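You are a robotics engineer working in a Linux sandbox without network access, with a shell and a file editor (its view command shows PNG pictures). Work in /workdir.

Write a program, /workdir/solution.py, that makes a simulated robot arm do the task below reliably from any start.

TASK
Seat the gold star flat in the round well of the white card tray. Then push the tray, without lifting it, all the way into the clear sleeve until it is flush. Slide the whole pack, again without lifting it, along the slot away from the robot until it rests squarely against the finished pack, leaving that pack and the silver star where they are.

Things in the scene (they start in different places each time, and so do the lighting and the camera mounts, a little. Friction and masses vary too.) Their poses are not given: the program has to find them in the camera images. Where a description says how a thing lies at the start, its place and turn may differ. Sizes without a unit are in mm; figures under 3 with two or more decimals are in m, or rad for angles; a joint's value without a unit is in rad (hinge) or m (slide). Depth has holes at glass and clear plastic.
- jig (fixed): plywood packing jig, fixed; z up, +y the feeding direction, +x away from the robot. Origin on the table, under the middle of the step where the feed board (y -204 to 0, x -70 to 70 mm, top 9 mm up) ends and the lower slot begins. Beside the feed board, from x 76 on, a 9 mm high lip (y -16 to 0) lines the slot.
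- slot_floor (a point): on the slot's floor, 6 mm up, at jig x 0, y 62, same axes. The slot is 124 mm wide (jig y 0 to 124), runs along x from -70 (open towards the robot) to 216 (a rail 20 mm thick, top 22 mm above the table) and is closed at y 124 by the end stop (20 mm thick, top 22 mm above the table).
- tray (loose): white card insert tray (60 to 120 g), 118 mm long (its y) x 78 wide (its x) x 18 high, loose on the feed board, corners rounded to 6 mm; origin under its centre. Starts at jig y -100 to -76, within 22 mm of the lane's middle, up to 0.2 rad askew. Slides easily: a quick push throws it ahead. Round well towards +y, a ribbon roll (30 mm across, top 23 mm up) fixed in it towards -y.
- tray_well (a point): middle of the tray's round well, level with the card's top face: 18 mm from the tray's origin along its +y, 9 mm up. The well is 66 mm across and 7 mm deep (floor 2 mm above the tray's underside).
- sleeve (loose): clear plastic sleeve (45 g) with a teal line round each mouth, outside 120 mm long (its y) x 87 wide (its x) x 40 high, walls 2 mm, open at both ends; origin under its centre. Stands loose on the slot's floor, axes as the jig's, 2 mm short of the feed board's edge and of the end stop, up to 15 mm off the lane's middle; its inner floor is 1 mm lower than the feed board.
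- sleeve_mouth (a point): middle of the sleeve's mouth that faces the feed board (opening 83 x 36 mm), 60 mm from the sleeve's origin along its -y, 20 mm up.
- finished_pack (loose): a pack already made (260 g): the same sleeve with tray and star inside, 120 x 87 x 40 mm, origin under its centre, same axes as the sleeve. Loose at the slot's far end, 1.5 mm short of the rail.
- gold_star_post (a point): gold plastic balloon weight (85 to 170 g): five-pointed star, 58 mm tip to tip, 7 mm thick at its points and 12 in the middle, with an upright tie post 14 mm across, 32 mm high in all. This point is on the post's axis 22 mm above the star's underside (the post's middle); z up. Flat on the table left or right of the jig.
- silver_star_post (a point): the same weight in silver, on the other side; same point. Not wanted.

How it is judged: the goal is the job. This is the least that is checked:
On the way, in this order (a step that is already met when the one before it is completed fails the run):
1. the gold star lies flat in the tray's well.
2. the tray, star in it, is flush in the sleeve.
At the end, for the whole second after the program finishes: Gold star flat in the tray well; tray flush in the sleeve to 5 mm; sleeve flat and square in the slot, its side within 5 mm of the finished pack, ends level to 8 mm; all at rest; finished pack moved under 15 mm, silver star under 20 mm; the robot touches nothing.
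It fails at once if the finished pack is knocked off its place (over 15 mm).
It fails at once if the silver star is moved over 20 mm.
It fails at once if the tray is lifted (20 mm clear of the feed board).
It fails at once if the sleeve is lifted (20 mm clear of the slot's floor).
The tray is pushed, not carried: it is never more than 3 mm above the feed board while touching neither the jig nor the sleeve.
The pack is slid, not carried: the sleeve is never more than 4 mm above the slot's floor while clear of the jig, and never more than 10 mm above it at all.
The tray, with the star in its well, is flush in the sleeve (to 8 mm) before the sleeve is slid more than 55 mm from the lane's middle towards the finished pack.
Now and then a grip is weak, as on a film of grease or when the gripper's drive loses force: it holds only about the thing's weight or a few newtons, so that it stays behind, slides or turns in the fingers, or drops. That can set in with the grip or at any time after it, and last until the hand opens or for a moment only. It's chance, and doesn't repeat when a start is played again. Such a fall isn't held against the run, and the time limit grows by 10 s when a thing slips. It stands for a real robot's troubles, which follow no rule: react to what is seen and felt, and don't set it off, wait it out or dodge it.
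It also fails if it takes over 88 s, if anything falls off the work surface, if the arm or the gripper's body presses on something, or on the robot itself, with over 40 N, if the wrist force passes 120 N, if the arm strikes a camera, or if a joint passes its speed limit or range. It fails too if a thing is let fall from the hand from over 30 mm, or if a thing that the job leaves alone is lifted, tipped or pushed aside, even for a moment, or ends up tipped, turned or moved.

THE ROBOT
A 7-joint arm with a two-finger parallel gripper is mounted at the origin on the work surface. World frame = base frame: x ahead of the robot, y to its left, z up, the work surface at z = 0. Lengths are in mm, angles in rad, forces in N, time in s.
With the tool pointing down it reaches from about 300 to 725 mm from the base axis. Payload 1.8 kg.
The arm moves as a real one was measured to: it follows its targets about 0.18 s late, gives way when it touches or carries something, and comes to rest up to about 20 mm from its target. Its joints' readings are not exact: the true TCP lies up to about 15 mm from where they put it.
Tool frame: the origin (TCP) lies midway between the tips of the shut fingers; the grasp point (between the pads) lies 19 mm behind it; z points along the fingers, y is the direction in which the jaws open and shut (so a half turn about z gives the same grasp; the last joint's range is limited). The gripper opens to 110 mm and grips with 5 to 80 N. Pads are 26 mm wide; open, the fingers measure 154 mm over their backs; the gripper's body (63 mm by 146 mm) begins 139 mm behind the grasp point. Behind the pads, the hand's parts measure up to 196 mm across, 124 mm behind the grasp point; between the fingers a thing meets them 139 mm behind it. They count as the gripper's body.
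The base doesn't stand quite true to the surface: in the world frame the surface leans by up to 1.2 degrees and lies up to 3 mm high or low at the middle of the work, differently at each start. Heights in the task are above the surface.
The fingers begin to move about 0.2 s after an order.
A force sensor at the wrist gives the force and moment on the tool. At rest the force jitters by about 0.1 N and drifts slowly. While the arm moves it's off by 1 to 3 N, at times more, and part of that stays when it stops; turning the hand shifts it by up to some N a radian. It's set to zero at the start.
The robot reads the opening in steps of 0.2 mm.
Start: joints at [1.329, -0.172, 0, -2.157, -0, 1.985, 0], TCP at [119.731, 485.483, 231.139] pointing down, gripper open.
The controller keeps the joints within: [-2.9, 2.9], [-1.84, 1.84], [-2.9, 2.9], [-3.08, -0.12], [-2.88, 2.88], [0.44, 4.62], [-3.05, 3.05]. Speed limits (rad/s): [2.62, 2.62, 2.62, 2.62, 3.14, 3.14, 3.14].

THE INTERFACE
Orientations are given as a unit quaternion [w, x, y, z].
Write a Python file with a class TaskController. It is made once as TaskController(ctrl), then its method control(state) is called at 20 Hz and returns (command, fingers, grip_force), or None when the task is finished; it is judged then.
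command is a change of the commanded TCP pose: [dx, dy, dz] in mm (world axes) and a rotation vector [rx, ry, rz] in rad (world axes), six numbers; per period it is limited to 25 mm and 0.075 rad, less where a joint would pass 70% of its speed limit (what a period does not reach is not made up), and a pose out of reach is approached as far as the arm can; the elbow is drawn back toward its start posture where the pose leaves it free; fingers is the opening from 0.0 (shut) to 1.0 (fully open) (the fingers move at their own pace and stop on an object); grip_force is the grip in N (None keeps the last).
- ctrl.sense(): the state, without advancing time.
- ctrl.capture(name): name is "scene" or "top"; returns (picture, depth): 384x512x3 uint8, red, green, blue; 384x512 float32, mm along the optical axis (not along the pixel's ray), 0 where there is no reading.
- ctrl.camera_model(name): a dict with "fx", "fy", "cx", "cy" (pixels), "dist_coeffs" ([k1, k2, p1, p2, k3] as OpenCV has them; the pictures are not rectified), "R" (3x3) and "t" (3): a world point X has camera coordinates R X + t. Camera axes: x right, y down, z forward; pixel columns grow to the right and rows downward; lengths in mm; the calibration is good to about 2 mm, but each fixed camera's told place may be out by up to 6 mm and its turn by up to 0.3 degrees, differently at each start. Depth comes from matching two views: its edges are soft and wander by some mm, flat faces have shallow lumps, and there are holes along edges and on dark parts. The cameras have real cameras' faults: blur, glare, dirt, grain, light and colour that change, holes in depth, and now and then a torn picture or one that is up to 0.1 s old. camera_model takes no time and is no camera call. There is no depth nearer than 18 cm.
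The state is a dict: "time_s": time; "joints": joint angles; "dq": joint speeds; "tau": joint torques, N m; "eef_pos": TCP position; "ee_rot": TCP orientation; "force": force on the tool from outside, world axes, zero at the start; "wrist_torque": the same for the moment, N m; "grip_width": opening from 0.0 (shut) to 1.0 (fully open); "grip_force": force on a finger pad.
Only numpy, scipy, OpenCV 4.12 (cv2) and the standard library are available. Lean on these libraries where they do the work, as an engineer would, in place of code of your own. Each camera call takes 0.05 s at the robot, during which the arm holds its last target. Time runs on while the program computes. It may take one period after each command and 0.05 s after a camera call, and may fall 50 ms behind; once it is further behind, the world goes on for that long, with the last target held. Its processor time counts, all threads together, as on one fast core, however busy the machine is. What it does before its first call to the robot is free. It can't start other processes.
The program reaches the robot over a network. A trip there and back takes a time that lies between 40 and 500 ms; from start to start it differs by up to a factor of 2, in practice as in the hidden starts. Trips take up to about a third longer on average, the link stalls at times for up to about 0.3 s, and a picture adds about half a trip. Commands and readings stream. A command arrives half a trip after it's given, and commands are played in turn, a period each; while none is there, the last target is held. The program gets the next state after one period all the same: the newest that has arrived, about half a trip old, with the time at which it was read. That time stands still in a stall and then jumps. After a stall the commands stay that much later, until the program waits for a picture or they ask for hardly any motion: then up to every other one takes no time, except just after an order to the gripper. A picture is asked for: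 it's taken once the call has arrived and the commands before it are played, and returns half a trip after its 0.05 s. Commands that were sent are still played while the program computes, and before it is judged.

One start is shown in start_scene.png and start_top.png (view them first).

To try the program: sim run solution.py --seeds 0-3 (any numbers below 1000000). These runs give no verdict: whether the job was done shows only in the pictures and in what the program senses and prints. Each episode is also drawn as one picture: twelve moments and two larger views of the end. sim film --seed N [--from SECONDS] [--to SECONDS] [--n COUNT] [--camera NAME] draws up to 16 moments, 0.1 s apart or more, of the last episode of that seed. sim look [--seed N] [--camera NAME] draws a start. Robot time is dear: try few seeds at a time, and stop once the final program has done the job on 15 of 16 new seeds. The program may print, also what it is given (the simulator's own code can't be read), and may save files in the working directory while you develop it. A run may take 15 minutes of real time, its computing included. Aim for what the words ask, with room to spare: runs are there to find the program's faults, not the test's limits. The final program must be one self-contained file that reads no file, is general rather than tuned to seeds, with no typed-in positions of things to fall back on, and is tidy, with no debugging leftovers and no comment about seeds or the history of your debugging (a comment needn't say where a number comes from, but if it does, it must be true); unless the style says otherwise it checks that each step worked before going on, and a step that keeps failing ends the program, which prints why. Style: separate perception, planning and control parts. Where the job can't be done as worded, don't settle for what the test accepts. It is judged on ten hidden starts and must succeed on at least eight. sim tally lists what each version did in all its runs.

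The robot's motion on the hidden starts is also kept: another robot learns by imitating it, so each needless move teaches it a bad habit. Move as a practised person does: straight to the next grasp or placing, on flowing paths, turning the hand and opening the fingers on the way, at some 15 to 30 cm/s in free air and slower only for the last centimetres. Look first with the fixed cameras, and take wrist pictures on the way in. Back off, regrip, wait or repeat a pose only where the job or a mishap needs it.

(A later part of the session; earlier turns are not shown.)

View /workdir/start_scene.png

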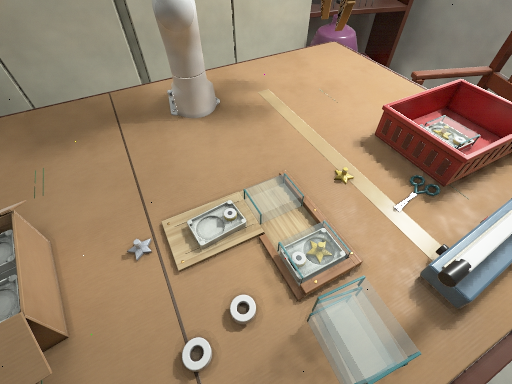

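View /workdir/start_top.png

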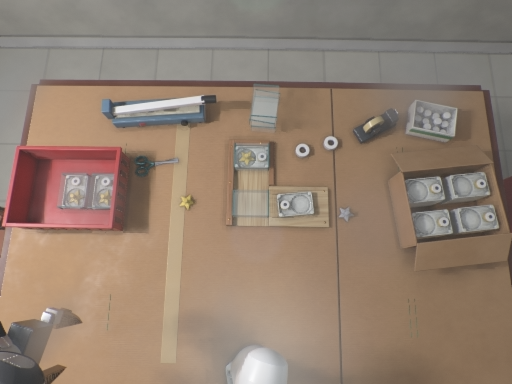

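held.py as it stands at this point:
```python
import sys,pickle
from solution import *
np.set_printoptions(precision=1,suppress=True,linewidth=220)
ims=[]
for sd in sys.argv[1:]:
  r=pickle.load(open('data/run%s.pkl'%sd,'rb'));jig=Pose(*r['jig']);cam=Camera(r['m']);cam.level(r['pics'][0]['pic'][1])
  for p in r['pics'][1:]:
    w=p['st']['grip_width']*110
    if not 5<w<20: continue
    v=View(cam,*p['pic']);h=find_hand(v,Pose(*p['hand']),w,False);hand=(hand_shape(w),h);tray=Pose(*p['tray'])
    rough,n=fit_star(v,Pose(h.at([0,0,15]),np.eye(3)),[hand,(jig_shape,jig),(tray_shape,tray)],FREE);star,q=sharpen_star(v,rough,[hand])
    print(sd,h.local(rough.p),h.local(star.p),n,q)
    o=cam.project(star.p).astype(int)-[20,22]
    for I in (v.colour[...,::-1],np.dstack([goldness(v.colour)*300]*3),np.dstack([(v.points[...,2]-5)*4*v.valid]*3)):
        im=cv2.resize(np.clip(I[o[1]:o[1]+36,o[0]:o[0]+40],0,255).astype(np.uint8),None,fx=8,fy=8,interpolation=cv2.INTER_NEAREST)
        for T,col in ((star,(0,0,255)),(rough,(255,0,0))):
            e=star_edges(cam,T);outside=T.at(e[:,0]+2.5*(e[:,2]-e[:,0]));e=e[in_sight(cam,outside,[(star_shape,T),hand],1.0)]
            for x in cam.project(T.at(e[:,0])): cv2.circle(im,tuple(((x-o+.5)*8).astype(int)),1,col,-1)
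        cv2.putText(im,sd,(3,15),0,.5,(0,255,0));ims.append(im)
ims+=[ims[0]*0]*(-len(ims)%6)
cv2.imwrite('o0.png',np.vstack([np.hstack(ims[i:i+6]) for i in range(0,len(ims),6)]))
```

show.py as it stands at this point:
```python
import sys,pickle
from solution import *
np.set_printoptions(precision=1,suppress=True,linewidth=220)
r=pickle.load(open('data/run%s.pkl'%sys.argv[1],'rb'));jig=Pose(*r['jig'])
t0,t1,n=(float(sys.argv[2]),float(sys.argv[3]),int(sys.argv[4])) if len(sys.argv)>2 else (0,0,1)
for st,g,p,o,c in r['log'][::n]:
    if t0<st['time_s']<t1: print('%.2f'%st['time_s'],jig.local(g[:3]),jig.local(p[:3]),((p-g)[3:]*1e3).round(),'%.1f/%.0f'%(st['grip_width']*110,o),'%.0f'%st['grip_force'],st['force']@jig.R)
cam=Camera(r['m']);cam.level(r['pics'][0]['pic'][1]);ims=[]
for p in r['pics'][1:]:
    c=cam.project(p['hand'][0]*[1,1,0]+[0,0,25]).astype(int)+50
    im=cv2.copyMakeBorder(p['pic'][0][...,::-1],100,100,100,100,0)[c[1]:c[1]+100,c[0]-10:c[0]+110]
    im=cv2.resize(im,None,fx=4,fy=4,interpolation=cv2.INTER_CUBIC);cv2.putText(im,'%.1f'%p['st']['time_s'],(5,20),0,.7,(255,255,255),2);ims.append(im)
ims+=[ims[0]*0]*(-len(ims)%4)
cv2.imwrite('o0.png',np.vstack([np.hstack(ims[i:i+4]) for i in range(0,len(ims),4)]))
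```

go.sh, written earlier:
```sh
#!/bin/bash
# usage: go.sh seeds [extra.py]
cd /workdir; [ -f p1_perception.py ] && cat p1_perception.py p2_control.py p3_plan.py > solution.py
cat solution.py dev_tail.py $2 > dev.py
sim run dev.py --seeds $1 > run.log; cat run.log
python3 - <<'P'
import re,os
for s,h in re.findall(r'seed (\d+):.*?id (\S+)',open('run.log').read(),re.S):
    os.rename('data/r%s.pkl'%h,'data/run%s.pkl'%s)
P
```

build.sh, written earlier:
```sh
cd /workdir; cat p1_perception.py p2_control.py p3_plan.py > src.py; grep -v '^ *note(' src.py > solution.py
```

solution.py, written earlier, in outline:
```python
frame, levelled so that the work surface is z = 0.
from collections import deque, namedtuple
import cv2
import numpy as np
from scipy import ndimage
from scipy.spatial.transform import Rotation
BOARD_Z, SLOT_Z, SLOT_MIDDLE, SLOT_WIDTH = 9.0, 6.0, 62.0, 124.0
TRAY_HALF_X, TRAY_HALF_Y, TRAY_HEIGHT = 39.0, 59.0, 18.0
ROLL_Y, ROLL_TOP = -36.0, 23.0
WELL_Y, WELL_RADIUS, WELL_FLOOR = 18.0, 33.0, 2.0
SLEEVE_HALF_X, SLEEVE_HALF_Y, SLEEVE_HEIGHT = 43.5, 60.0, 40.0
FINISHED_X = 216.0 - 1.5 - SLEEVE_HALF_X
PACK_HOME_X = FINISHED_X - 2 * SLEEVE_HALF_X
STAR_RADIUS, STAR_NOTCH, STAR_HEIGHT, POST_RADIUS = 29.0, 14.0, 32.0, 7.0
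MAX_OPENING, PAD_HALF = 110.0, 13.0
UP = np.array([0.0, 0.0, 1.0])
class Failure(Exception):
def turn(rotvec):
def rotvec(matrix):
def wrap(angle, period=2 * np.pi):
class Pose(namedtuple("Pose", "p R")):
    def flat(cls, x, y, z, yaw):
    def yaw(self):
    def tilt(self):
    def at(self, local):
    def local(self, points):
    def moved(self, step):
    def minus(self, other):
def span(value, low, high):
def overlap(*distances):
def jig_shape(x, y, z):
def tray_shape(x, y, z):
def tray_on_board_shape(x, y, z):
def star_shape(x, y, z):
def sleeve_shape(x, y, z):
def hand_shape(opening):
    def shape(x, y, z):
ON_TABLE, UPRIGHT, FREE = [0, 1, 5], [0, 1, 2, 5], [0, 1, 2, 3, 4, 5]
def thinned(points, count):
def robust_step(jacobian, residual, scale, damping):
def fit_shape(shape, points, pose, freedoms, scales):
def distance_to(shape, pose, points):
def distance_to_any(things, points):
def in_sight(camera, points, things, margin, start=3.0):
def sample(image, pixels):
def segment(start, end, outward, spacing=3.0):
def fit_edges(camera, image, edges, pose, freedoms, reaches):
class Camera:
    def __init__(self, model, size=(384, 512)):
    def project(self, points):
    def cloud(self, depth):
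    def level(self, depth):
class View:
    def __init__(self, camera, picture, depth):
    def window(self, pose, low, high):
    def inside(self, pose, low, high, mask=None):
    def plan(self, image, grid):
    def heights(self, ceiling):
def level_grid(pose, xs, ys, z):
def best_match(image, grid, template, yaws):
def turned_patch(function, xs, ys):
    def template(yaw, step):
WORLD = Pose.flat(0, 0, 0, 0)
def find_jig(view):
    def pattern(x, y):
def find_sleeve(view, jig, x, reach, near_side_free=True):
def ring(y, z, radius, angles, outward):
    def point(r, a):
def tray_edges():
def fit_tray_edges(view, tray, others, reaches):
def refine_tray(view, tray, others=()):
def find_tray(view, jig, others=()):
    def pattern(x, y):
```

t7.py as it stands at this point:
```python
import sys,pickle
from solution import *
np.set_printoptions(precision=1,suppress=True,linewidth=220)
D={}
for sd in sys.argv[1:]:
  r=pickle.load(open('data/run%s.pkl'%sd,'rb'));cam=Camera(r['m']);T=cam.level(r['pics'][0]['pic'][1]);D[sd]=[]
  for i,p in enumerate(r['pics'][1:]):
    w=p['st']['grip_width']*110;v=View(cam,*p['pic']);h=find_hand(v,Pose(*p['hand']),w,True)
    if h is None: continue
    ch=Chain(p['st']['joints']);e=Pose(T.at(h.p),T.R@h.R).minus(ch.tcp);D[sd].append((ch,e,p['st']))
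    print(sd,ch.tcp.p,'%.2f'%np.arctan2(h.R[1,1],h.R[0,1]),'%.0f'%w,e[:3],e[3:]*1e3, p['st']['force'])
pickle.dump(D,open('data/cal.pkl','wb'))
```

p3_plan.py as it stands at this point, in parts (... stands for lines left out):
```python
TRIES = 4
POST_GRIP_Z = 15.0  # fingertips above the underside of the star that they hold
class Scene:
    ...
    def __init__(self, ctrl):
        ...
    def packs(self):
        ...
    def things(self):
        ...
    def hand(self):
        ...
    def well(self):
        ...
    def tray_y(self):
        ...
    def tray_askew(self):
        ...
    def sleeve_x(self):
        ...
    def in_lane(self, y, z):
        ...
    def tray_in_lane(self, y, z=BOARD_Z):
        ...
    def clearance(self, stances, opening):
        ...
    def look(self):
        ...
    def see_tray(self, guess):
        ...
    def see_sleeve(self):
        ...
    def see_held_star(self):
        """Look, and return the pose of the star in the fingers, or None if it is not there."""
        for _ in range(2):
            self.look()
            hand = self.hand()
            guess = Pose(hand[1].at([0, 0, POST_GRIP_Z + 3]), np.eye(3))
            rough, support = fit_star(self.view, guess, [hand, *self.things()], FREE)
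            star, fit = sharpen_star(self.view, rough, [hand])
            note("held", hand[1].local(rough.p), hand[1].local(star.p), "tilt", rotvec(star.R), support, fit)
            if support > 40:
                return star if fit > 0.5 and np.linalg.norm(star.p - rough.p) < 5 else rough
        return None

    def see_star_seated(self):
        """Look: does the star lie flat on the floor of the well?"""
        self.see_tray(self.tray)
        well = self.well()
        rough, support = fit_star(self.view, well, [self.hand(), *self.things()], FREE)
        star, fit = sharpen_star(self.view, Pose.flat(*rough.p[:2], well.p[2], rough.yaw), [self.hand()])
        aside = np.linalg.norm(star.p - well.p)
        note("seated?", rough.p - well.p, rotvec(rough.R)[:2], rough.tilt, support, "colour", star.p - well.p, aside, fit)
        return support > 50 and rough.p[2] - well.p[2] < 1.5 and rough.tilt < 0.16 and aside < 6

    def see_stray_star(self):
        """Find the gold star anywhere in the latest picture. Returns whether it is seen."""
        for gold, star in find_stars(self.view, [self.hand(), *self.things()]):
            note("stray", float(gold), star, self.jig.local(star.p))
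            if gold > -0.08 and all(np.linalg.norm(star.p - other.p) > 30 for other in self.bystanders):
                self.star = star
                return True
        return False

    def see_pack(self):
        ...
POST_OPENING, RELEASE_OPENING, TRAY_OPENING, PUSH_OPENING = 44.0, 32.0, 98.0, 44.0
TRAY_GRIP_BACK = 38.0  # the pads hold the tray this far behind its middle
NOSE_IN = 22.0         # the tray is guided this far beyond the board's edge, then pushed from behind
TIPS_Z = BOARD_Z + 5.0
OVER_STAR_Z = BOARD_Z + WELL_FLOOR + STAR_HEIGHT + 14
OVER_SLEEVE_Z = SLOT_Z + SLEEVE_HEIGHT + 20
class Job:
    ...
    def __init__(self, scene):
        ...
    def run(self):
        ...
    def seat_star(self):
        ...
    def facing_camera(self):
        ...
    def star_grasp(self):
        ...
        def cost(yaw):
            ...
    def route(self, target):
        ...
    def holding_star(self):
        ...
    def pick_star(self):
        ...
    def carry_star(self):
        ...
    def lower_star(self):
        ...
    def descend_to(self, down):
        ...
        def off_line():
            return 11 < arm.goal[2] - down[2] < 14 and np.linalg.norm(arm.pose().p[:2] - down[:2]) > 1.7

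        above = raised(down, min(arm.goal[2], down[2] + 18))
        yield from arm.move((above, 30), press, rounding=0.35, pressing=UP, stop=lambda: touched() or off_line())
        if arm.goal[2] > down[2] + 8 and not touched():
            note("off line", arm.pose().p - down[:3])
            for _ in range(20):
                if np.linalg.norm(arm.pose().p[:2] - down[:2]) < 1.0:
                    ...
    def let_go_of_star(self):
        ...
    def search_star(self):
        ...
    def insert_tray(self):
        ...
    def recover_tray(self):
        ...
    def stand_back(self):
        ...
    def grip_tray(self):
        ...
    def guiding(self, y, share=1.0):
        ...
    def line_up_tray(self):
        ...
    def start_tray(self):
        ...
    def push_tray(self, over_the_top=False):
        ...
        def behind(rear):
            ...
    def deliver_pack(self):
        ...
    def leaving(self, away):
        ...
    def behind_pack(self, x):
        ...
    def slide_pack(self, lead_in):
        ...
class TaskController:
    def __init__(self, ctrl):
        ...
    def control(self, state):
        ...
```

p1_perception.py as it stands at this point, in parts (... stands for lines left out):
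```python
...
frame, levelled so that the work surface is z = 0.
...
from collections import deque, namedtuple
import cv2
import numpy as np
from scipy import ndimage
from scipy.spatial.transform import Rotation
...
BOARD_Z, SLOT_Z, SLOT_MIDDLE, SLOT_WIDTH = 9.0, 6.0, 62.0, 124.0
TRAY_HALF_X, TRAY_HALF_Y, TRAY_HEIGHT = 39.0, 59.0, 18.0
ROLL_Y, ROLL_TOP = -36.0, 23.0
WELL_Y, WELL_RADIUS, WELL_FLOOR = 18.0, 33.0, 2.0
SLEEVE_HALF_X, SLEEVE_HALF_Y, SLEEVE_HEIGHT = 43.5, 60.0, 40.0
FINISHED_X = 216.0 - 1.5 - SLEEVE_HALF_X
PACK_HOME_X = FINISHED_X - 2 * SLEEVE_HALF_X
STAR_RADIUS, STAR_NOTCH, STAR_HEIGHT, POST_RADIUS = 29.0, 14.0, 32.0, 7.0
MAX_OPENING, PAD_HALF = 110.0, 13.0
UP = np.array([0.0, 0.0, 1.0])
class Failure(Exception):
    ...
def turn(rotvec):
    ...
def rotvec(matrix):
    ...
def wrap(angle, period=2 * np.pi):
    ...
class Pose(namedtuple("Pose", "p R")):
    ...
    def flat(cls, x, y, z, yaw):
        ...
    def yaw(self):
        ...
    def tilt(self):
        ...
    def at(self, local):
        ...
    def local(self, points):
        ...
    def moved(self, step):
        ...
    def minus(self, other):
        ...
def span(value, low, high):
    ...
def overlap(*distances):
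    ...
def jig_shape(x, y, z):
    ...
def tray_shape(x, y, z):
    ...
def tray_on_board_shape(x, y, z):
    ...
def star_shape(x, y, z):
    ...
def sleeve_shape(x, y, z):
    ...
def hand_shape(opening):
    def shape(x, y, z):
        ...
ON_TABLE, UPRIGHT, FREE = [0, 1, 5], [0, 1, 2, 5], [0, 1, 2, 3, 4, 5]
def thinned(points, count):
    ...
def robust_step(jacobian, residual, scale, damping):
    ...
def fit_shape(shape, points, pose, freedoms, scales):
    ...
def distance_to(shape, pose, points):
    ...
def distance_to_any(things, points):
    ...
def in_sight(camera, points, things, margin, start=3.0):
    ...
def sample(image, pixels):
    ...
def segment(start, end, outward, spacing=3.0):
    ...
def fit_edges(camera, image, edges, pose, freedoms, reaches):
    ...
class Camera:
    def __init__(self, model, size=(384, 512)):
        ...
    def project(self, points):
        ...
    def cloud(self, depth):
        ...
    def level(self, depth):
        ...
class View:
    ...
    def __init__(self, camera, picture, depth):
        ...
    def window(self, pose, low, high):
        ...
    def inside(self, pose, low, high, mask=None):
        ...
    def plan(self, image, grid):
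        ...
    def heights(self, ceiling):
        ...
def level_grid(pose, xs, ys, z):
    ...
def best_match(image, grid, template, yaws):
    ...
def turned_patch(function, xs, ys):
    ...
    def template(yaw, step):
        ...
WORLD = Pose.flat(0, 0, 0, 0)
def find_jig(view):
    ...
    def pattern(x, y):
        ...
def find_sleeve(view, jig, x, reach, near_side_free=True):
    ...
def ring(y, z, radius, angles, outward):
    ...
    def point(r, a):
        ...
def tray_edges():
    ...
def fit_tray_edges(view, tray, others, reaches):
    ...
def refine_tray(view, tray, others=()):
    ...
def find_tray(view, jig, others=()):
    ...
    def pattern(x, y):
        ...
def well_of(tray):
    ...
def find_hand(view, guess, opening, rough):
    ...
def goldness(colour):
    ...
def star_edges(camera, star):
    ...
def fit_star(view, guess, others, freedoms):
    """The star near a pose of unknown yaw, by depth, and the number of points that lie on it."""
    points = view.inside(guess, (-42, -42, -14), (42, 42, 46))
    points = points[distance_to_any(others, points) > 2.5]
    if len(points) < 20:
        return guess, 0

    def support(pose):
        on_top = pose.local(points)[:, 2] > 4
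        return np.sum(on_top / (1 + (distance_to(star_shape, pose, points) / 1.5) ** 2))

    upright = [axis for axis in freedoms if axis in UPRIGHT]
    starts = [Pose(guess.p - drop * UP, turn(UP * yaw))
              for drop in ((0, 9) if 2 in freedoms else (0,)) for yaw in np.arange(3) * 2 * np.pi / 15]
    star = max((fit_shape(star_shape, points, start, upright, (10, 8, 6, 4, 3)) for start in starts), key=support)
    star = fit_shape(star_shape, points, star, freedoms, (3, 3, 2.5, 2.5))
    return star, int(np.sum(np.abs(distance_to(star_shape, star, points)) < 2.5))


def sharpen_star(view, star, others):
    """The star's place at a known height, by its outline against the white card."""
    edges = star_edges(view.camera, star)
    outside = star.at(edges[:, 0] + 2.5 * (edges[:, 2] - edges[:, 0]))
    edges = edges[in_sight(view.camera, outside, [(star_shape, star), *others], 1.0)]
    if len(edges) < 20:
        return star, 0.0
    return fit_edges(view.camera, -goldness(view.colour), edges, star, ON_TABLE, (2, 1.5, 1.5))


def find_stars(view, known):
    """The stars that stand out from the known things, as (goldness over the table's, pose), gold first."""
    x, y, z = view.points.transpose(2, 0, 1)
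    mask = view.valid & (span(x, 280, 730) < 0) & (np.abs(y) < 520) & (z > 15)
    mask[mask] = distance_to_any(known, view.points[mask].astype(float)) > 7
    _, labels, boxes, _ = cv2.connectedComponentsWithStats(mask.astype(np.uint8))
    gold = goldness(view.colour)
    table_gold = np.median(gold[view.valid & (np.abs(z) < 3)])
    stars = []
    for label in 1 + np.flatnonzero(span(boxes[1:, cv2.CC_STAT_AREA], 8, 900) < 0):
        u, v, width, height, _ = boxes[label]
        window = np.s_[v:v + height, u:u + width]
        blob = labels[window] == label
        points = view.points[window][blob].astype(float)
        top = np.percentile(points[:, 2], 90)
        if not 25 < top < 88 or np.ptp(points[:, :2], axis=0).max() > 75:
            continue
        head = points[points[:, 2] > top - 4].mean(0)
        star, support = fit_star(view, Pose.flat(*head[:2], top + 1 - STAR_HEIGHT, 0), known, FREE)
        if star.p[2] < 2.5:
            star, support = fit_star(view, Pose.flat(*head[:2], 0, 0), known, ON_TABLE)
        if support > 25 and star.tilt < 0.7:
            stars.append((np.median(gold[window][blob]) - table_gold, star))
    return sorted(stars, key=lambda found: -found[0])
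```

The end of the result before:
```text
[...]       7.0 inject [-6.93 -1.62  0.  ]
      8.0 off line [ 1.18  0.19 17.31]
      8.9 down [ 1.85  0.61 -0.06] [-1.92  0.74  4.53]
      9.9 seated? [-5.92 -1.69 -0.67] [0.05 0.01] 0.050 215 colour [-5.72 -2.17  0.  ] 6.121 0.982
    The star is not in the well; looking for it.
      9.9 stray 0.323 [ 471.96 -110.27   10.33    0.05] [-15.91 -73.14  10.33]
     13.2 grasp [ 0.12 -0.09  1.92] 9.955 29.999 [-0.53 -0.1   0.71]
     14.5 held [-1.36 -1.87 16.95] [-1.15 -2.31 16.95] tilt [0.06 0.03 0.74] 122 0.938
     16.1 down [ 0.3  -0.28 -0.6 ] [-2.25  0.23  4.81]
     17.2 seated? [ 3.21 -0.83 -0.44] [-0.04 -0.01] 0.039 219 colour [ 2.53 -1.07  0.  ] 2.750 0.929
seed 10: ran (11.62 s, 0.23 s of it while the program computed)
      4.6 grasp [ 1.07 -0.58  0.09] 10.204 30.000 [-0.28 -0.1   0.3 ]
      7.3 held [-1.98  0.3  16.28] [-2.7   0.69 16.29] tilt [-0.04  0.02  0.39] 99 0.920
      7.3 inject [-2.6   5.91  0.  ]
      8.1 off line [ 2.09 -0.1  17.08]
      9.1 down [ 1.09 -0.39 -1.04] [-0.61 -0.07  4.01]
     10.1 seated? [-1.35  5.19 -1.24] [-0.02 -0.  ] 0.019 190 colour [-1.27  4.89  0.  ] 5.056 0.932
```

```bash
cd /workdir; sed -i 's/down\[:2\]) > 1.7/down[:2]) > 3.2/; s/down\[:2\]) < 1.0/down[:2]) < 2.0/; s/aside < 6$/aside < 7.5/' p3_plan.py; sed -i 's/(5.5+/(7.5+/' miss.py
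./go.sh 20,5,7,10 miss.py | grep -E "^seed .*ran|grasp|down|seated|held|The|Stop|stray|inject|line|Trace|Error| tray " | cut -c1-150; python3 - <<'E'
import pickle
from solution import *
ims=[]
for sd in (20,5,7,10):
    r=pickle.load(open('data/run%s.pkl'%sd,'rb'));cam=Camera(r['m']);cam.level(r['pics'][0]['pic'][1]);row=[]
    for p in (r['pics'][3],r['pics'][-1]):
        c=cam.project(Pose(*p['tray']).p).astype(int)-[32,34];row.append(cv2.resize(p['pic'][0][c[1]:c[1]+56,c[0]:c[0]+64,::-1],None,fx=7,fy=7,interpolation=cv2.INTER_CUBIC))
    ims.append(np.vstack(row))
cv2.imwrite('o0.png',np.hstack(ims))
E
```

View /workdir/o0.png

```text
seed 20: ran (13.47 s, 0.15 s of it while the program computed)
      6.6 grasp [-0.27  1.37 -2.37] 10.452 29.987 [ 0.27  0.05 -0.24]
      9.3 held [-0.58 -0.13 14.67] [-1.32 -0.59 14.68] tilt [ 0.01  0.03 -0.02] 91 0.939
      9.3 inject [-5.97 -4.82  0.  ]
     11.0 down [1.66 1.99 0.33] [0.45 0.21 0.67]
     12.0 tray [ -8.8 -99.7   9. ] 0.122 fit 0.699 moved [ 0.24 -0.29  0.  ]
     12.0 seated? [-2.76 -1.59 -1.25] [0.01 0.01] 0.011 159 colour [-3.97 -4.06  0.  ] 5.680 0.873
seed 5: ran (11.82 s, 0.22 s of it while the program computed)
      3.9 grasp [ 1.13 -0.14 -0.71] 10.204 30.000 [ 0.15 -0.26  0.3 ]
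      7.4 held [ 3.79 -3.8  16.1 ] [ 1.78 -5.23 16.11] tilt [-0.01  0.05  0.5 ] 133 0.765
      7.4 inject [-8.11  0.42  0.  ]
      9.4 down [ 0.96  0.13 -1.35] [-0.43  0.45  2.61]
     10.3 tray [  0.97 -90.9    9.  ] 0.067 fit 0.766 moved [-0.26 -0.    0.  ]
     10.3 seated? [-6.09 -1.78 -1.26] [-0.02  0.01] 0.023 214 colour [-5.97 -1.29  0.  ] 6.104 1.000
seed 7: ran (18.9 s, 0.3 s of it while the program computed)
      4.2 grasp [ 0.69 -0.47 -0.62] 10.204 30.002 [-0.43  0.17  0.79]
      7.1 held [-2.65 -1.25 15.66] [-2.87 -2.69 15.66] tilt [ 0.01  0.04 -0.02] 120 0.979
      7.1 inject [-8.88 -2.07  0.  ]
      8.8 down [1.67 0.42 3.68] [-0.56  0.24  3.3 ]
      9.9 tray [ -9.92 -89.03   9.  ] 0.013 fit 0.785 moved [0.52 0.11 0.  ]
      9.9 seated? [-8.43 -3.58  2.25] [-0.05  0.13] 0.141 220 colour [-9.78 -2.47  0.  ] 10.084 1.000
    The star is not in the well; looking for it.
      9.9 stray 0.291 [ 469.39 -112.14   13.26    0.14] [-18.35 -75.17  13.26]
     13.3 grasp [-0.54 -1.45  1.58] 10.452 29.584 [-0.45 -0.62  2.19]
     14.7 held [-1.26  0.53 16.84] [-1.29 -0.04 16.84] tilt [-0.02  0.04  0.54] 130 0.939
     16.3 down [ 1.1  -1.09  0.19] [-1.67 -0.15  3.34]
     17.3 tray [-10.21 -89.43   9.  ] 0.018 fit 0.801 moved [-0.31 -0.39  0.  ]
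     17.3 seated? [ 3.15 -1.31 -0.73] [-0.01 -0.02] 0.018 213 colour [ 2.49 -1.13  0.  ] 2.732 0.947
seed 10: ran (18.37 s, 0.18 s of it while the program computed)
      4.6 grasp [ 1.14 -0.65  0.1 ] 10.204 29.999 [-0.3  -0.09  0.32]
      7.3 held [-2.35 -1.21 16.11] [-2.99 -0.26 16.12] tilt [-0.05  0.04  0.39] 103 0.960
      7.3 inject [-3.41  7.74  0.  ]
      8.9 down [ 2.51 -1.3   1.72] [-0.17 -0.67  2.38]
      9.9 tray [ -3.27 -93.43   9.  ] -0.302 fit 0.839 moved [ 0.18 -0.08  0.  ]
      9.9 seated? [-3.47  7.33  1.74] [ 0.15 -0.02] 0.149 217 colour [-4.99  7.5   0.  ] 9.007 0.828
    The star is not in the well; looking for it.
      9.9 stray 0.346 [526.69 -43.82  12.78   0.14] [ -2.12 -69.22  12.78]
     12.9 grasp [ 0.52 -0.17  1.82] 7.964 29.738 [ 0.24 -0.07  0.18]
     14.2 held [ 2.55 -6.36 17.93] [-0.92 -5.97 17.93] tilt [0.03 0.04 1.11] 106 0.358
     15.9 down [ 0.56  0.04 -0.84] [0.04 0.04 0.35]
     16.9 tray [ -4.63 -92.46   9.  ] -0.282 fit 0.843 moved [-1.27  1.08  0.  ]
     16.9 seated? [-2.52 -4.35 -0.96] [ 0.   -0.03] 0.035 211 colour [-2.58 -4.73  0.  ] 5.388 0.967
```

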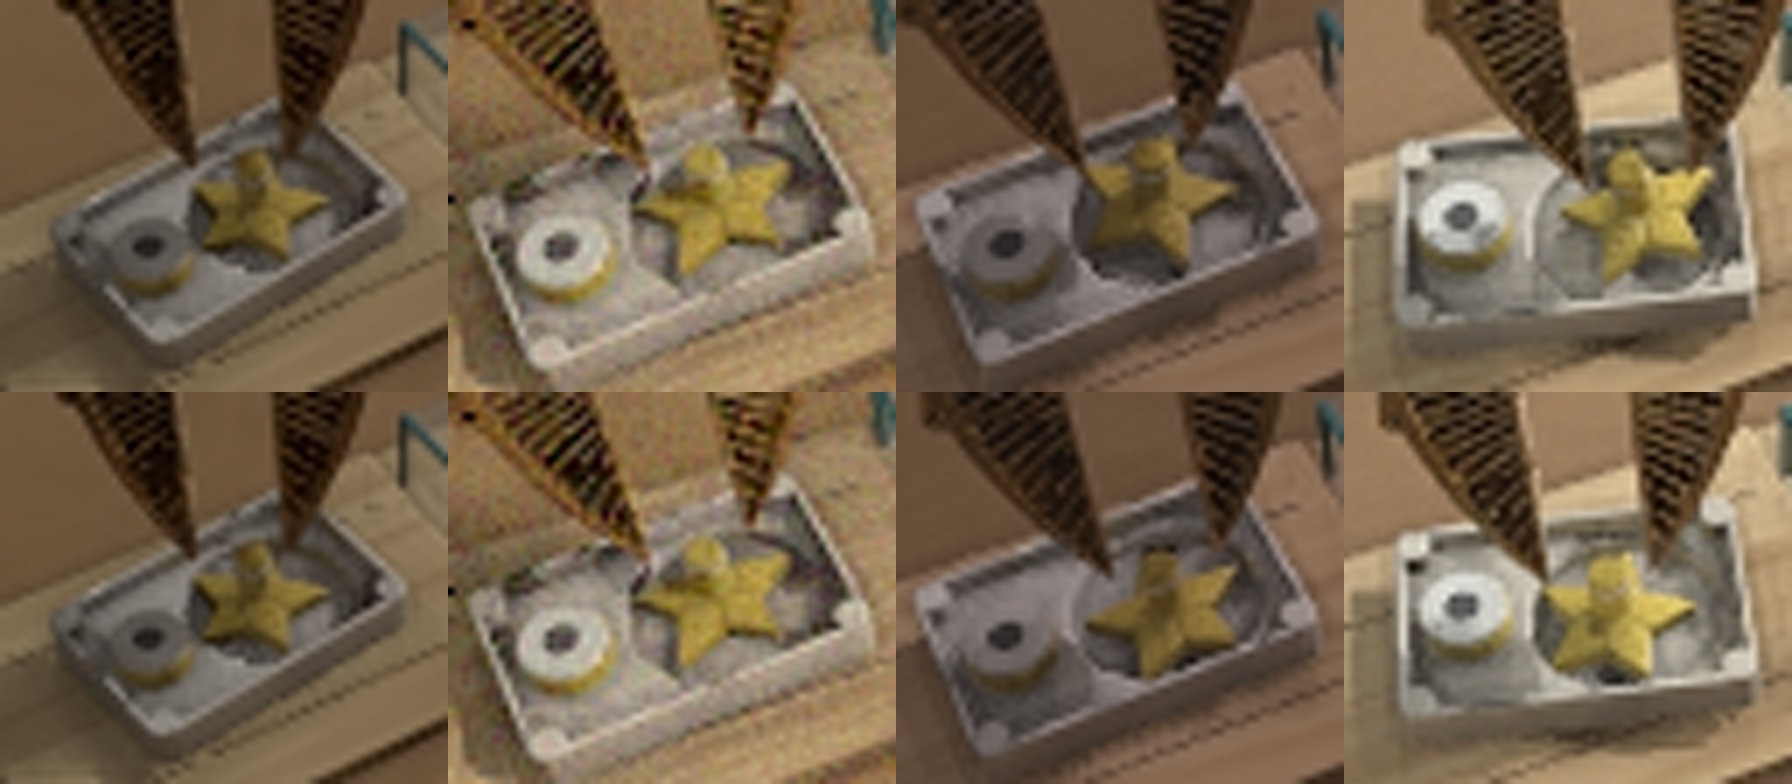

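```bash
cd /workdir; python3 held.py 5 10 7 2; python3 t7.py 5 10; python3 show.py 10 12 14.4 2;  python3 held.py 5 10 7 2 >/dev/null
```

View /workdir/o0.png

```text
5 [ 3.3 -1.6 16.1] [ 1.6 -3.  16.1] 137 0.7647058823529411
10 [-2.  -1.  16.1] [-2.4 -0.6 16.1] 98 0.94
10 [ 2.2 -5.2 17.4] [-1.4 -4.7 17.4] 105 0.37037037037037035
7 [-2.5  0.4 15.8] [-2.4 -0.9 15.8] 124 0.9583333333333334
7 [-1.2  0.5 16.7] [-1.1 -0.  16.7] 130 0.94
2 [-0.1  0.1 14.2] [-1.3 -1.1 14.3] 106 0.9387755102040817
5 [378.1 376.4  62.9] -1.06 44 [-6.6 -3.5 -3.8] [ -2.7  19.5 -25.3] [ 0.2 -0.1  0.3]
5 [ 483.  -153.9   53.8] -1.68 10 [-2.4  5.3 -2. ] [ 5.4 19.3 -3.7] [ 0.3  0.  -1.5]
5 [ 471.2 -162.4   56.5] -1.68 32 [-3.2  6.4 -2.2] [10.5 22.5 -1. ] [ 0.3 -0.  -0. ]
10 [404.7 268.   61.6] -1.07 44 [-7.9  3.9 -3.2] [  0.6  29.7 -19. ] [-0.1  0.1  0.1]
10 [533.1 -59.7  55.8] -1.91 9 [-5.1 12.8 -3.6] [22.2 16.3 -5.7] [-0.  -0.  -1.2]
10 [535.3 -57.7  59.9] -1.92 32 [-5.  11.7 -3.9] [ 20.7  14.9 -11.2] [-0.1 -0.1 -0. ]
10 [532.4 -57.4  72.8] -1.59 44 [-5.2 13.4 -4.7] [ 32.7  16.6 -15.3] [ 0.3  0.1 -0.5]
10 [535.7 -64.   57. ] -1.93 8 [-4.6 13.3 -4.5] [ 25.8  14.2 -14.2] [-0.   0.1 -1.6]
10 [532.  -70.8  62. ] -1.92 32 [-5.7 12.3 -4.1] [ 21.3  19.5 -10.7] [ 0.3 -0.1 -0.1]
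12.05 [ -1.8 -71.3  32.1] [  1.1 -71.1  53.1] [  0. -10.  -6.] 44.0/44 0 [ 0.3  0.2 -0.6]
12.15 [ -1.8 -71.3  28.6] [  0.  -71.3  44.6] [-0. -6. -5.] 44.0/44 0 [ 1.1 -0.1 -0. ]
12.25 [ -1.8 -71.3  27.7] [ -0.9 -71.3  37.1] [-1. -3. -4.] 44.0/44 0 [ 0.1 -0.2 -0.2]
12.35 [ -1.8 -71.3  27.6] [ -1.6 -71.2  31.8] [-0. -1. -4.] 44.0/0 0 [ 0.8  0.1 -0.6]
12.45 [ -1.8 -71.3  27.6] [ -1.9 -71.2  29.6] [-0.  0. -3.] 44.0/0 0 [ 0.2 -0.1 -0.1]
12.55 [ -1.8 -71.3  27.6] [ -1.9 -71.3  29.4] [-0.  1. -3.] 44.0/0 0 [ 0.4 -0.   0.2]
12.65 [ -1.8 -71.3  27.6] [ -1.9 -71.3  29.4] [-0.  1. -3.] 41.1/0 0 [ 0.2  0.1 -0.2]
12.75 [ -1.8 -71.3  27.6] [ -1.4 -71.4  29.5] [-0. -1. -2.] 10.7/0 13 [0.3 1.2 0.2]
12.85 [ -1.8 -71.3  27.6] [ -1.2 -71.5  29.5] [-1. -1. -2.] 8.0/0 30 [ 0.3 -0.1  0.2]
12.95 [ -1.8 -71.3  28.2] [ -1.2 -71.5  29.4] [-0. -2. -2.] 8.0/0 30 [0.3 0.1 0.4]
12.96 [ -1.8 -71.4  31.5] [ -1.2 -71.5  29.4] [-0. -2. -1.] 8.0/0 30 [0.4 0.  0.4]
13.15 [ -1.6 -71.5  38.5] [ -1.3 -71.5  29.4] [-0. -2.  9.] 8.0/0 30 [ 0.2 -0.   0.4]
13.25 [ -1.2 -72.   46.6] [ -1.3 -71.4  29.4] [-0. -2. 46.] 8.0/0 30 [ 0.3 -0.1  0.3]
13.35 [ -0.4 -73.   52.1] [ -1.8 -71.4  29.6] [  0.  -0. 120.] 8.0/0 30 [ 0.6 -0.  -0.9]
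13.45 [  0.6 -74.3  53.9] [ -3.6 -71.2  31.7] [  1.   5. 208.] 8.0/0 30 [ 0.4 -0.3 -1.9]
13.55 [  1.4 -75.4  54. ] [ -5.4 -71.3  36.4] [  1.  12. 257.] 8.0/0 30 [ 0.4  0.  -1.4]
13.65 [  1.9 -76.   54. ] [ -5.  -71.   42.7] [  2.  14. 233.] 8.0/0 30 [ 0. -0. -1.]
13.75 [  2.1 -76.2  54. ] [ -3.  -71.   47.5] [  2.  10. 150.] 8.0/0 30 [ 0.1  0.8 -0.7]
13.85 [  2.1 -76.2  54. ] [ -0.7 -71.9  49.3] [ 1.  6. 61.] 8.0/0 30 [ 0.7 -0.4 -1.8]
13.95 [  2.1 -76.2  54. ] [  0.5 -73.1  50.1] [0. 4. 7.] 8.0/0 30 [-0.2  0.3 -1.5]
14.05 [  2.1 -76.2  54. ] [  1.2 -74.   50.3] [  0.   2. -14.] 8.0/0 30 [ 0.1  0.2 -1.6]
14.15 [  2.  -76.4  53.8] [  2.1 -75.8  51.8] [-1. -1. -8.] 8.0/0 30 [ 0.2 -0.  -1.6]
```

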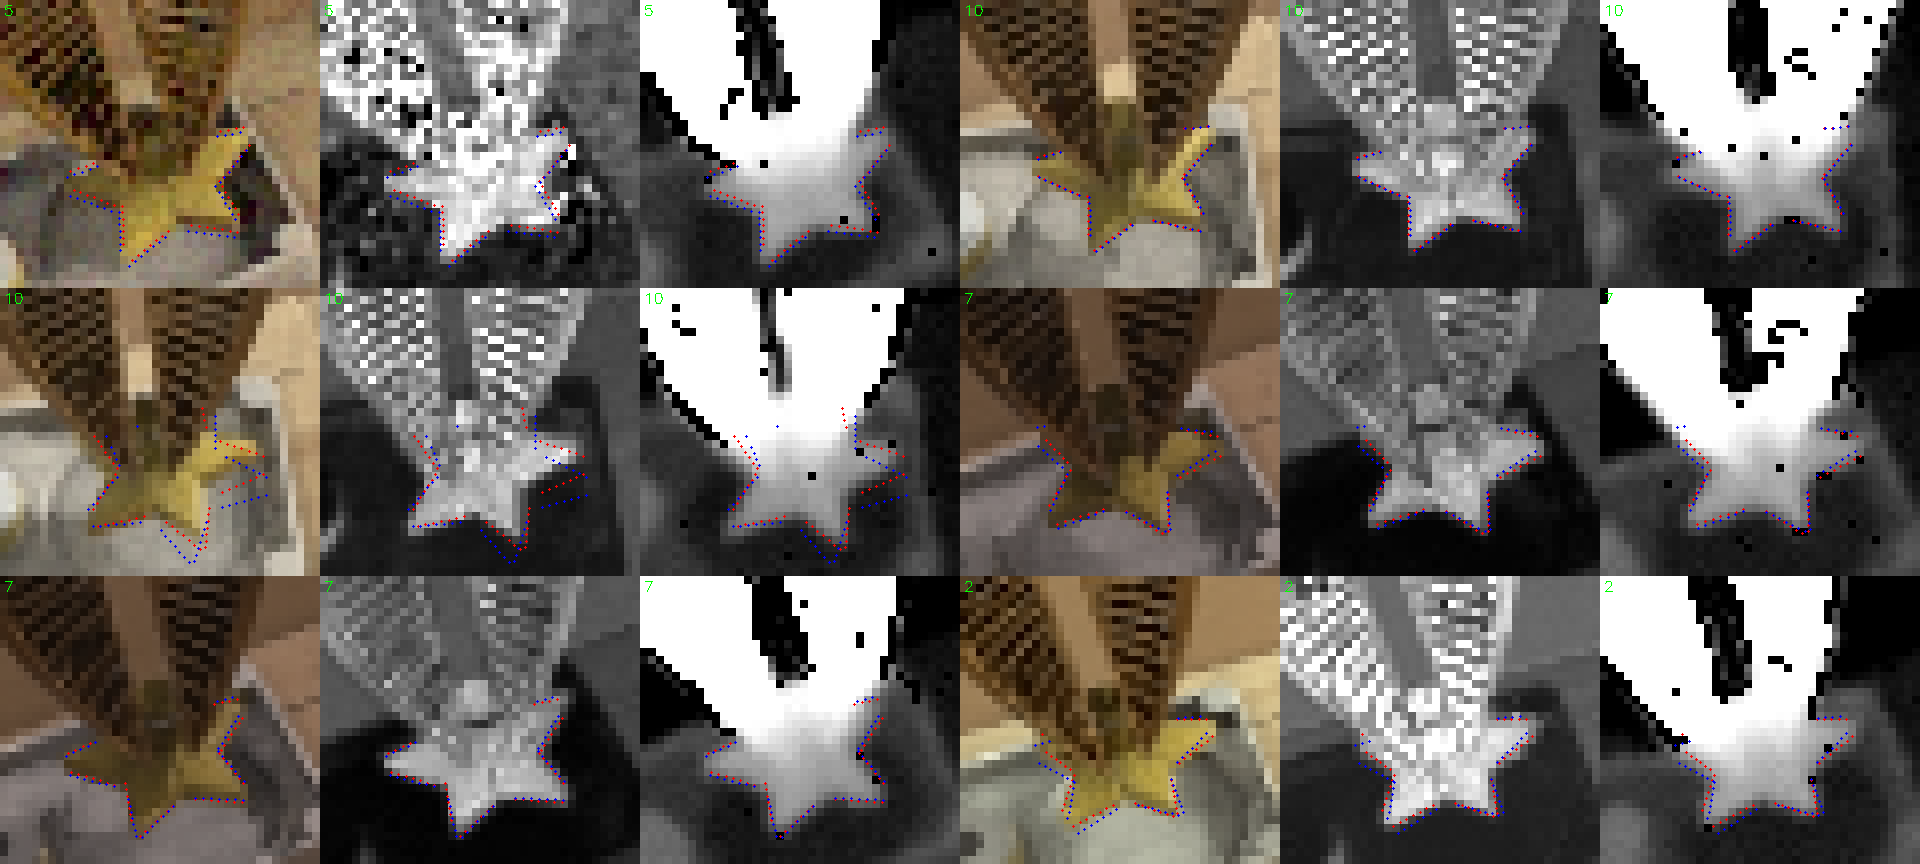

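```bash
cd /workdir; python3 - <<'E'
s=open('p1_perception.py').read()
a=s.index("def sharpen_star");b=s.index("def find_stars")
s=s[:a]+'''def sharpen_star(view, rough, others):
    """The star's place at a known height, by its outline against the card, and how well it fits (0 to 1)."""
    not_gold = -goldness(view.colour)
    best = (rough, 0.0)
    for yaw in np.array([0, 1, -1, 2, -2]) * 2 * np.pi / 25:
        star, fit = Pose(rough.p, rough.R @ turn(UP * yaw)), 0.0
        for reaches in ((3, 2), (1.5, 1.5)):
            edges = star_edges(view.camera, star)
            outside = star.at(edges[:, 0] + 2.5 * (edges[:, 2] - edges[:, 0]))
            edges = edges[in_sight(view.camera, outside, [(star_shape, star), *others], 1.0)]
            if len(edges) >= 20:
                star, fit = fit_edges(view.camera, not_gold, edges, star, ON_TABLE, reaches)
        best = max(best, (star, fit), key=lambda found: found[1])
        if best[1] > 0.7:
            break
    return best


'''+s[b:]
s=s.replace("np.arange(3) * 2 * np.pi / 15]","np.arange(4) * np.pi / 10]")
open('p1_perception.py','w').write(s)
s=open('p3_plan.py').read()
s=s.replace("np.linalg.norm(star.p - rough.p) < 5","np.linalg.norm(star.p - rough.p) < 9")
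a=s.index("        aside = np.linalg.norm(star.p - well.p)");b=s.index("    def see_stray_star")
s=s[:a]+'''        aside, height = np.linalg.norm(((star if fit > 0.5 else rough).p - well.p)[:2]), rough.p[2] - well.p[2]
        note("seated?", rough.p - well.p, rotvec(rough.R)[:2], rough.tilt, support, "colour", star.p - well.p, aside, fit)
        clear_of_wall = aside < WELL_RADIUS - STAR_RADIUS and height < 2.5 and rough.tilt < 0.2
        level_on_floor = aside < 7.5 and height < 0.6 and rough.tilt < 0.1
        return support > 50 and (clear_of_wall or level_on_floor)

'''+s[b:]
open('p3_plan.py','w').write(s)
E
bash build.sh; python3 held.py 5 10 7 2 3 0 21
cat > drop.py <<'E'
# dev test: lose the star once during the carry
_out=Arm.output; D=dict(n=0,left=0)
def _o(s):
    r=_out(s); sc=SC[0]
    if D['n']==0 and 3.5<s.opening<20 and s.opening_order==0:
        d=np.linalg.norm(s.pose().p[:2]-sc.well().p[:2])
        if d<[60,130,200,330][int(sc.jig.p[0]*10)%4] and s.pose().p[2]>30: D['n']=1; D['left']=3; note('inject drop',d,sc.jig.local(s.pose().p))
    if D['left']: D['left']-=1; return r[0],0.2,r[2]
    return r
Arm.output=_o
E
./go.sh 12,13,15,17 drop.py | grep -E "^seed .*ran|peaks|grasp|down|seated|held|The|Stop|stray|inject|line|Trace|Error| tray |Done|sleeve" | cut -c1-150
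```

```text
5 [ 3.4 -1.5 16.1] [ 1.4 -3.2 16.1] 137 0.76
10 [-2.  -0.9 16.1] [-2.4 -0.6 16.1] 98 0.9019607843137255
10 [ 1.  -5.1 16.9] [-2.7 -1.  16.8] 100 0.9
7 [-2.5  0.4 15.7] [-2.3 -0.9 15.7] 124 1.0
7 [-1.2  0.4 16.7] [-1.1 -0.  16.7] 130 0.94
2 [-0.1  0.  14.1] [-1.1 -1.2 14.2] 104 0.9787234042553191
3 [ 3.4 -3.9 23.1] [-0.5 -2.9 23.2] 121 0.9795918367346939
3 [ 2.4 -4.3 22.5] [-0.8 -3.8 22.6] 137 1.0
3 [ 2.3 -0.9 21.5] [ 0.3 -1.  21.5] 128 0.9615384615384616
0 [ 1.7 -0.8 15.3] [-1.   0.1 15.4] 89 0.7254901960784313
21 [ 1.2 -1.3 15.6] [-0.9  1.4 15.6] 88 0.8571428571428571
seed 12: ran (31.92 s, 0.31 s of it while the program computed)
  peaks (forces smoothed over 0.04 s; joint_speed as a share of its limit): {'wrist_N': 12.69, 'joint_speed': 0.34}
      3.9 grasp [ 1.11 -0.3  -1.35] 10.204 30.000 [-0.25  0.29  0.35]
      5.9 inject drop 197.998 [-52.15 116.04  81.37]
      7.6 tray [ -2.42 -93.03   9.  ] -0.101 fit 0.744 moved [-0.03  0.01  0.  ]
      7.6 seated? [ 9.6  -9.55  3.36] [ 0.01 -0.08] 0.079 14 colour [  8.22 -13.11   0.  ] 13.542 0.414
    The star is not in the well; looking for it.
      7.6 sleeve [-4.31 61.07  6.  ] 0.868
      7.6 stray 0.303 [451.67  -2.49  44.82   0.07] [-32.69  26.14  44.82]
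     10.8 grasp [-0.97  0.2   1.42] 10.204 30.003 [-0.23  0.1   0.75]
     12.2 held [ 1.1   0.56 16.44] [ 0.09 -0.27 16.44] tilt [0.04 0.05 0.01] 114 0.979
     13.8 down [ 0.46  0.07 -1.32] [-2.61  0.67  4.36] 10.204
     15.0 tray [ -2.03 -93.09   9.  ] -0.101 fit 0.707 moved [ 0.39 -0.09  0.  ]
     15.0 seated? [ 1.17  0.06 -1.18] [-0.    0.01] 0.015 197 colour [1.13 0.07 0.  ] 1.136 0.948
     18.0 tray grip [ 0.15 -1.11  0.35] 76.154 12.001 [-0.28  0.1   0.7 ]
     18.9 tray [ -2.71 -71.88   9.  ] 0.008 fit 0.725 moved [ 1.61 -0.    0.  ]
     18.9 lined 0.439 0.008 [ 0.45 -0.9   1.46] 14.005
     30.3 pack [85.71 63.05  6.  ] -0.004 1.000 tray [0.3  0.28 2.  ] 0.846
    Done: gap to the finished pack 0.0 mm, pack askew -0.004 rad, tray 0.3 mm from flush.
seed 13: ran (34.52 s, 0.32 s of it while the program computed)
  peaks (forces smoothed over 0.04 s; joint_speed as a share of its limit): {'wrist_N': 15.8, 'joint_speed': 0.46}
      6.4 grasp [ 0.44  0.69 -0.5 ] 10.204 30.000 [0.38 0.53 0.35]
      7.0 inject drop 198.489 [  45.97 -302.95   37.58]
      8.9 tray [-10.31 -96.01   9.  ] 2.953 fit 0.954 moved [ 0.1  -0.02  0.  ]
      8.9 seated? [20.74  0.8   4.41] [0.11 0.06] 0.121 19 colour [18.82  0.1   0.  ] 20.753 0.379
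    The star is not in the well; looking for it.
      8.9 sleeve [-12.56  62.18   6.  ] 1.000
      8.9 stray 0.313 [ 541.03 -251.61    0.      0.  ] [  33.67 -268.73    0.  ]
     12.2 grasp [ 0.27 -0.77  0.98] 10.204 30.004 [0.41 0.31 0.19]
     13.9 held [-0.57  0.8  16.6 ] [-0.89 -1.42 16.6 ] tilt [0.03 0.02 1.16] 124 0.941
     15.5 down [-0.18 -0.14 -1.06] [-0.73  0.54  2.51] 10.204
     16.5 tray [-10. -96.   9.] 2.955 fit 0.902 moved [0.31 0.   0.  ]
     16.5 seated? [ 0.67 -1.97 -1.03] [-0.01 -0.03] 0.032 193 colour [ 0.75 -1.31  0.  ] 1.513 0.912
     19.4 tray grip [-0.63 -0.07  0.23] 77.647 11.993 [0.01 0.11 0.47]
     20.3 tray [-12.15 -71.12   9.  ] 3.129 fit 0.758 moved [0.46 0.85 0.  ]
     20.3 lined 0.893 -0.013 [ 0.07 -0.63  0.79] 13.881
     32.8 pack [85.77 62.99  6.  ] -0.000 1.000 tray [0.55 0.92 2.  ] 0.891
    Done: gap to the finished pack 0.0 mm, pack askew -0.000 rad, tray 0.9 mm from flush.
seed 15: ran (33.57 s, 0.25 s of it while the program computed)
  peaks (forces smoothed over 0.04 s; joint_speed as a share of its limit): {'wrist_N': 11.04, 'joint_speed': 0.45}
      4.3 grasp [ 0.93 -0.37 -0.75] 10.204 30.002 [-0.51  0.25  0.99]
      5.7 inject drop 195.338 [-7.91 72.54 81.75]
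      7.7 tray [  -5.21 -112.09    9.  ] 2.903 fit 0.981 moved [-0.1  -6.86  0.  ]
      7.7 seated? [9.88 3.52 3.09] [-0.02  0.01] 0.026 14 colour [13.7   3.39  0.  ] 10.484 0.480
    The star is not in the well; looking for it.
      7.7 sleeve [ 1.36 61.42  6.  ] 1.000
      7.7 stray 0.285 [425.7   49.81   7.86   0.02] [-11.26 -22.02   7.86]
     11.7 grasp [0.19 0.03 0.72] 10.204 29.998 [-0.07 -0.51  0.54]
     14.0 held [ 2.   -0.35 14.79] [ 2.35 -1.39 14.79] tilt [ 0.07  0.05 -0.28] 104 0.961
     15.7 down [ 1.02  0.32 -0.14] [-2.12  0.05  5.3 ] 10.204
     16.7 tray [  -4.71 -112.91    9.  ] 2.926 fit 0.952 moved [ 0.4  -0.87  0.  ]
     16.7 seated? [-0.63 -0.29 -1.57] [-0.01 -0.04] 0.036 166 colour [0.01 0.82 0.  ] 0.818 0.891
     19.6 tray grip [0.54 1.73 1.  ] 77.647 11.995 [-0.27  0.7   1.27]
     20.7 tray [  3.18 -73.15   9.  ] 3.118 fit 0.869 moved [ 1.68 -1.35  0.  ]
     20.7 lined 1.879 -0.024 [-0.38 -0.49  1.03] 13.588
     32.0 pack [85.08 62.79  6.  ] 0.001 1.000 tray [0.7  1.06 2.  ] 0.936
    Done: gap to the finished pack 0.0 mm, pack askew 0.001 rad, tray 1.1 mm from flush.
seed 17: ran (16.5 s, 0.47 s of it while the program computed)
  peaks (forces smoothed over 0.04 s; joint_speed as a share of its limit): {'wrist_N': 14.19, 'joint_speed': 0.22}
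      4.5 grasp [ 0.94  0.26 -0.98] 10.204 30.000 [0.17 0.14 0.2 ]
      6.4 inject drop 197.167 [ 24.75 124.97  83.27]
      8.2 tray [ -2.48 -86.69   9.  ] 0.317 fit 0.808 moved [ 0.2  -0.21  0.  ]
      8.2 seated? [ 9.02 12.64  4.56] [ 0.02 -0.02] 0.029 29 colour [ 7.02 17.61  0.  ] 15.533 0.365
    The star is not in the well; looking for it.
      8.2 sleeve [-8.06 61.34  6.  ] 1.000
      8.2 stray 0.299 [424.7  -66.7   20.64   0.1 ] [ -6.21 -21.88  20.64]
     11.6 tray [ -3.32 -87.24   9.  ] 0.334 fit 0.669 moved [-0.85 -0.54  0.  ]
     11.6 seated? [ 6.64 24.74 14.54] [0.19 0.02] 0.186 51 colour [ 0.46 26.47  0.  ] 25.614 0.411
    The star is not in the well; looking for it.
     11.6 sleeve [-7.84 61.22  6.  ] 0.824
     11.6 stray -0.253 [ 463.83 -341.43    0.      0.  ] [  39.4 -295.6    0. ]
     12.7 sleeve [-7.85 61.3   6.  ] 1.000
     12.7 stray -0.239 [ 463.36 -341.86    0.      0.  ] [  38.94 -296.05    0.  ]
     13.8 sleeve [-7.9  61.29  6.  ] 1.000
     13.8 stray -0.231 [ 463.1  -341.47    0.      0.  ] [  38.67 -295.66    0.  ]
    Stopped: the gold star is lost, or no longer stands on its base.
```

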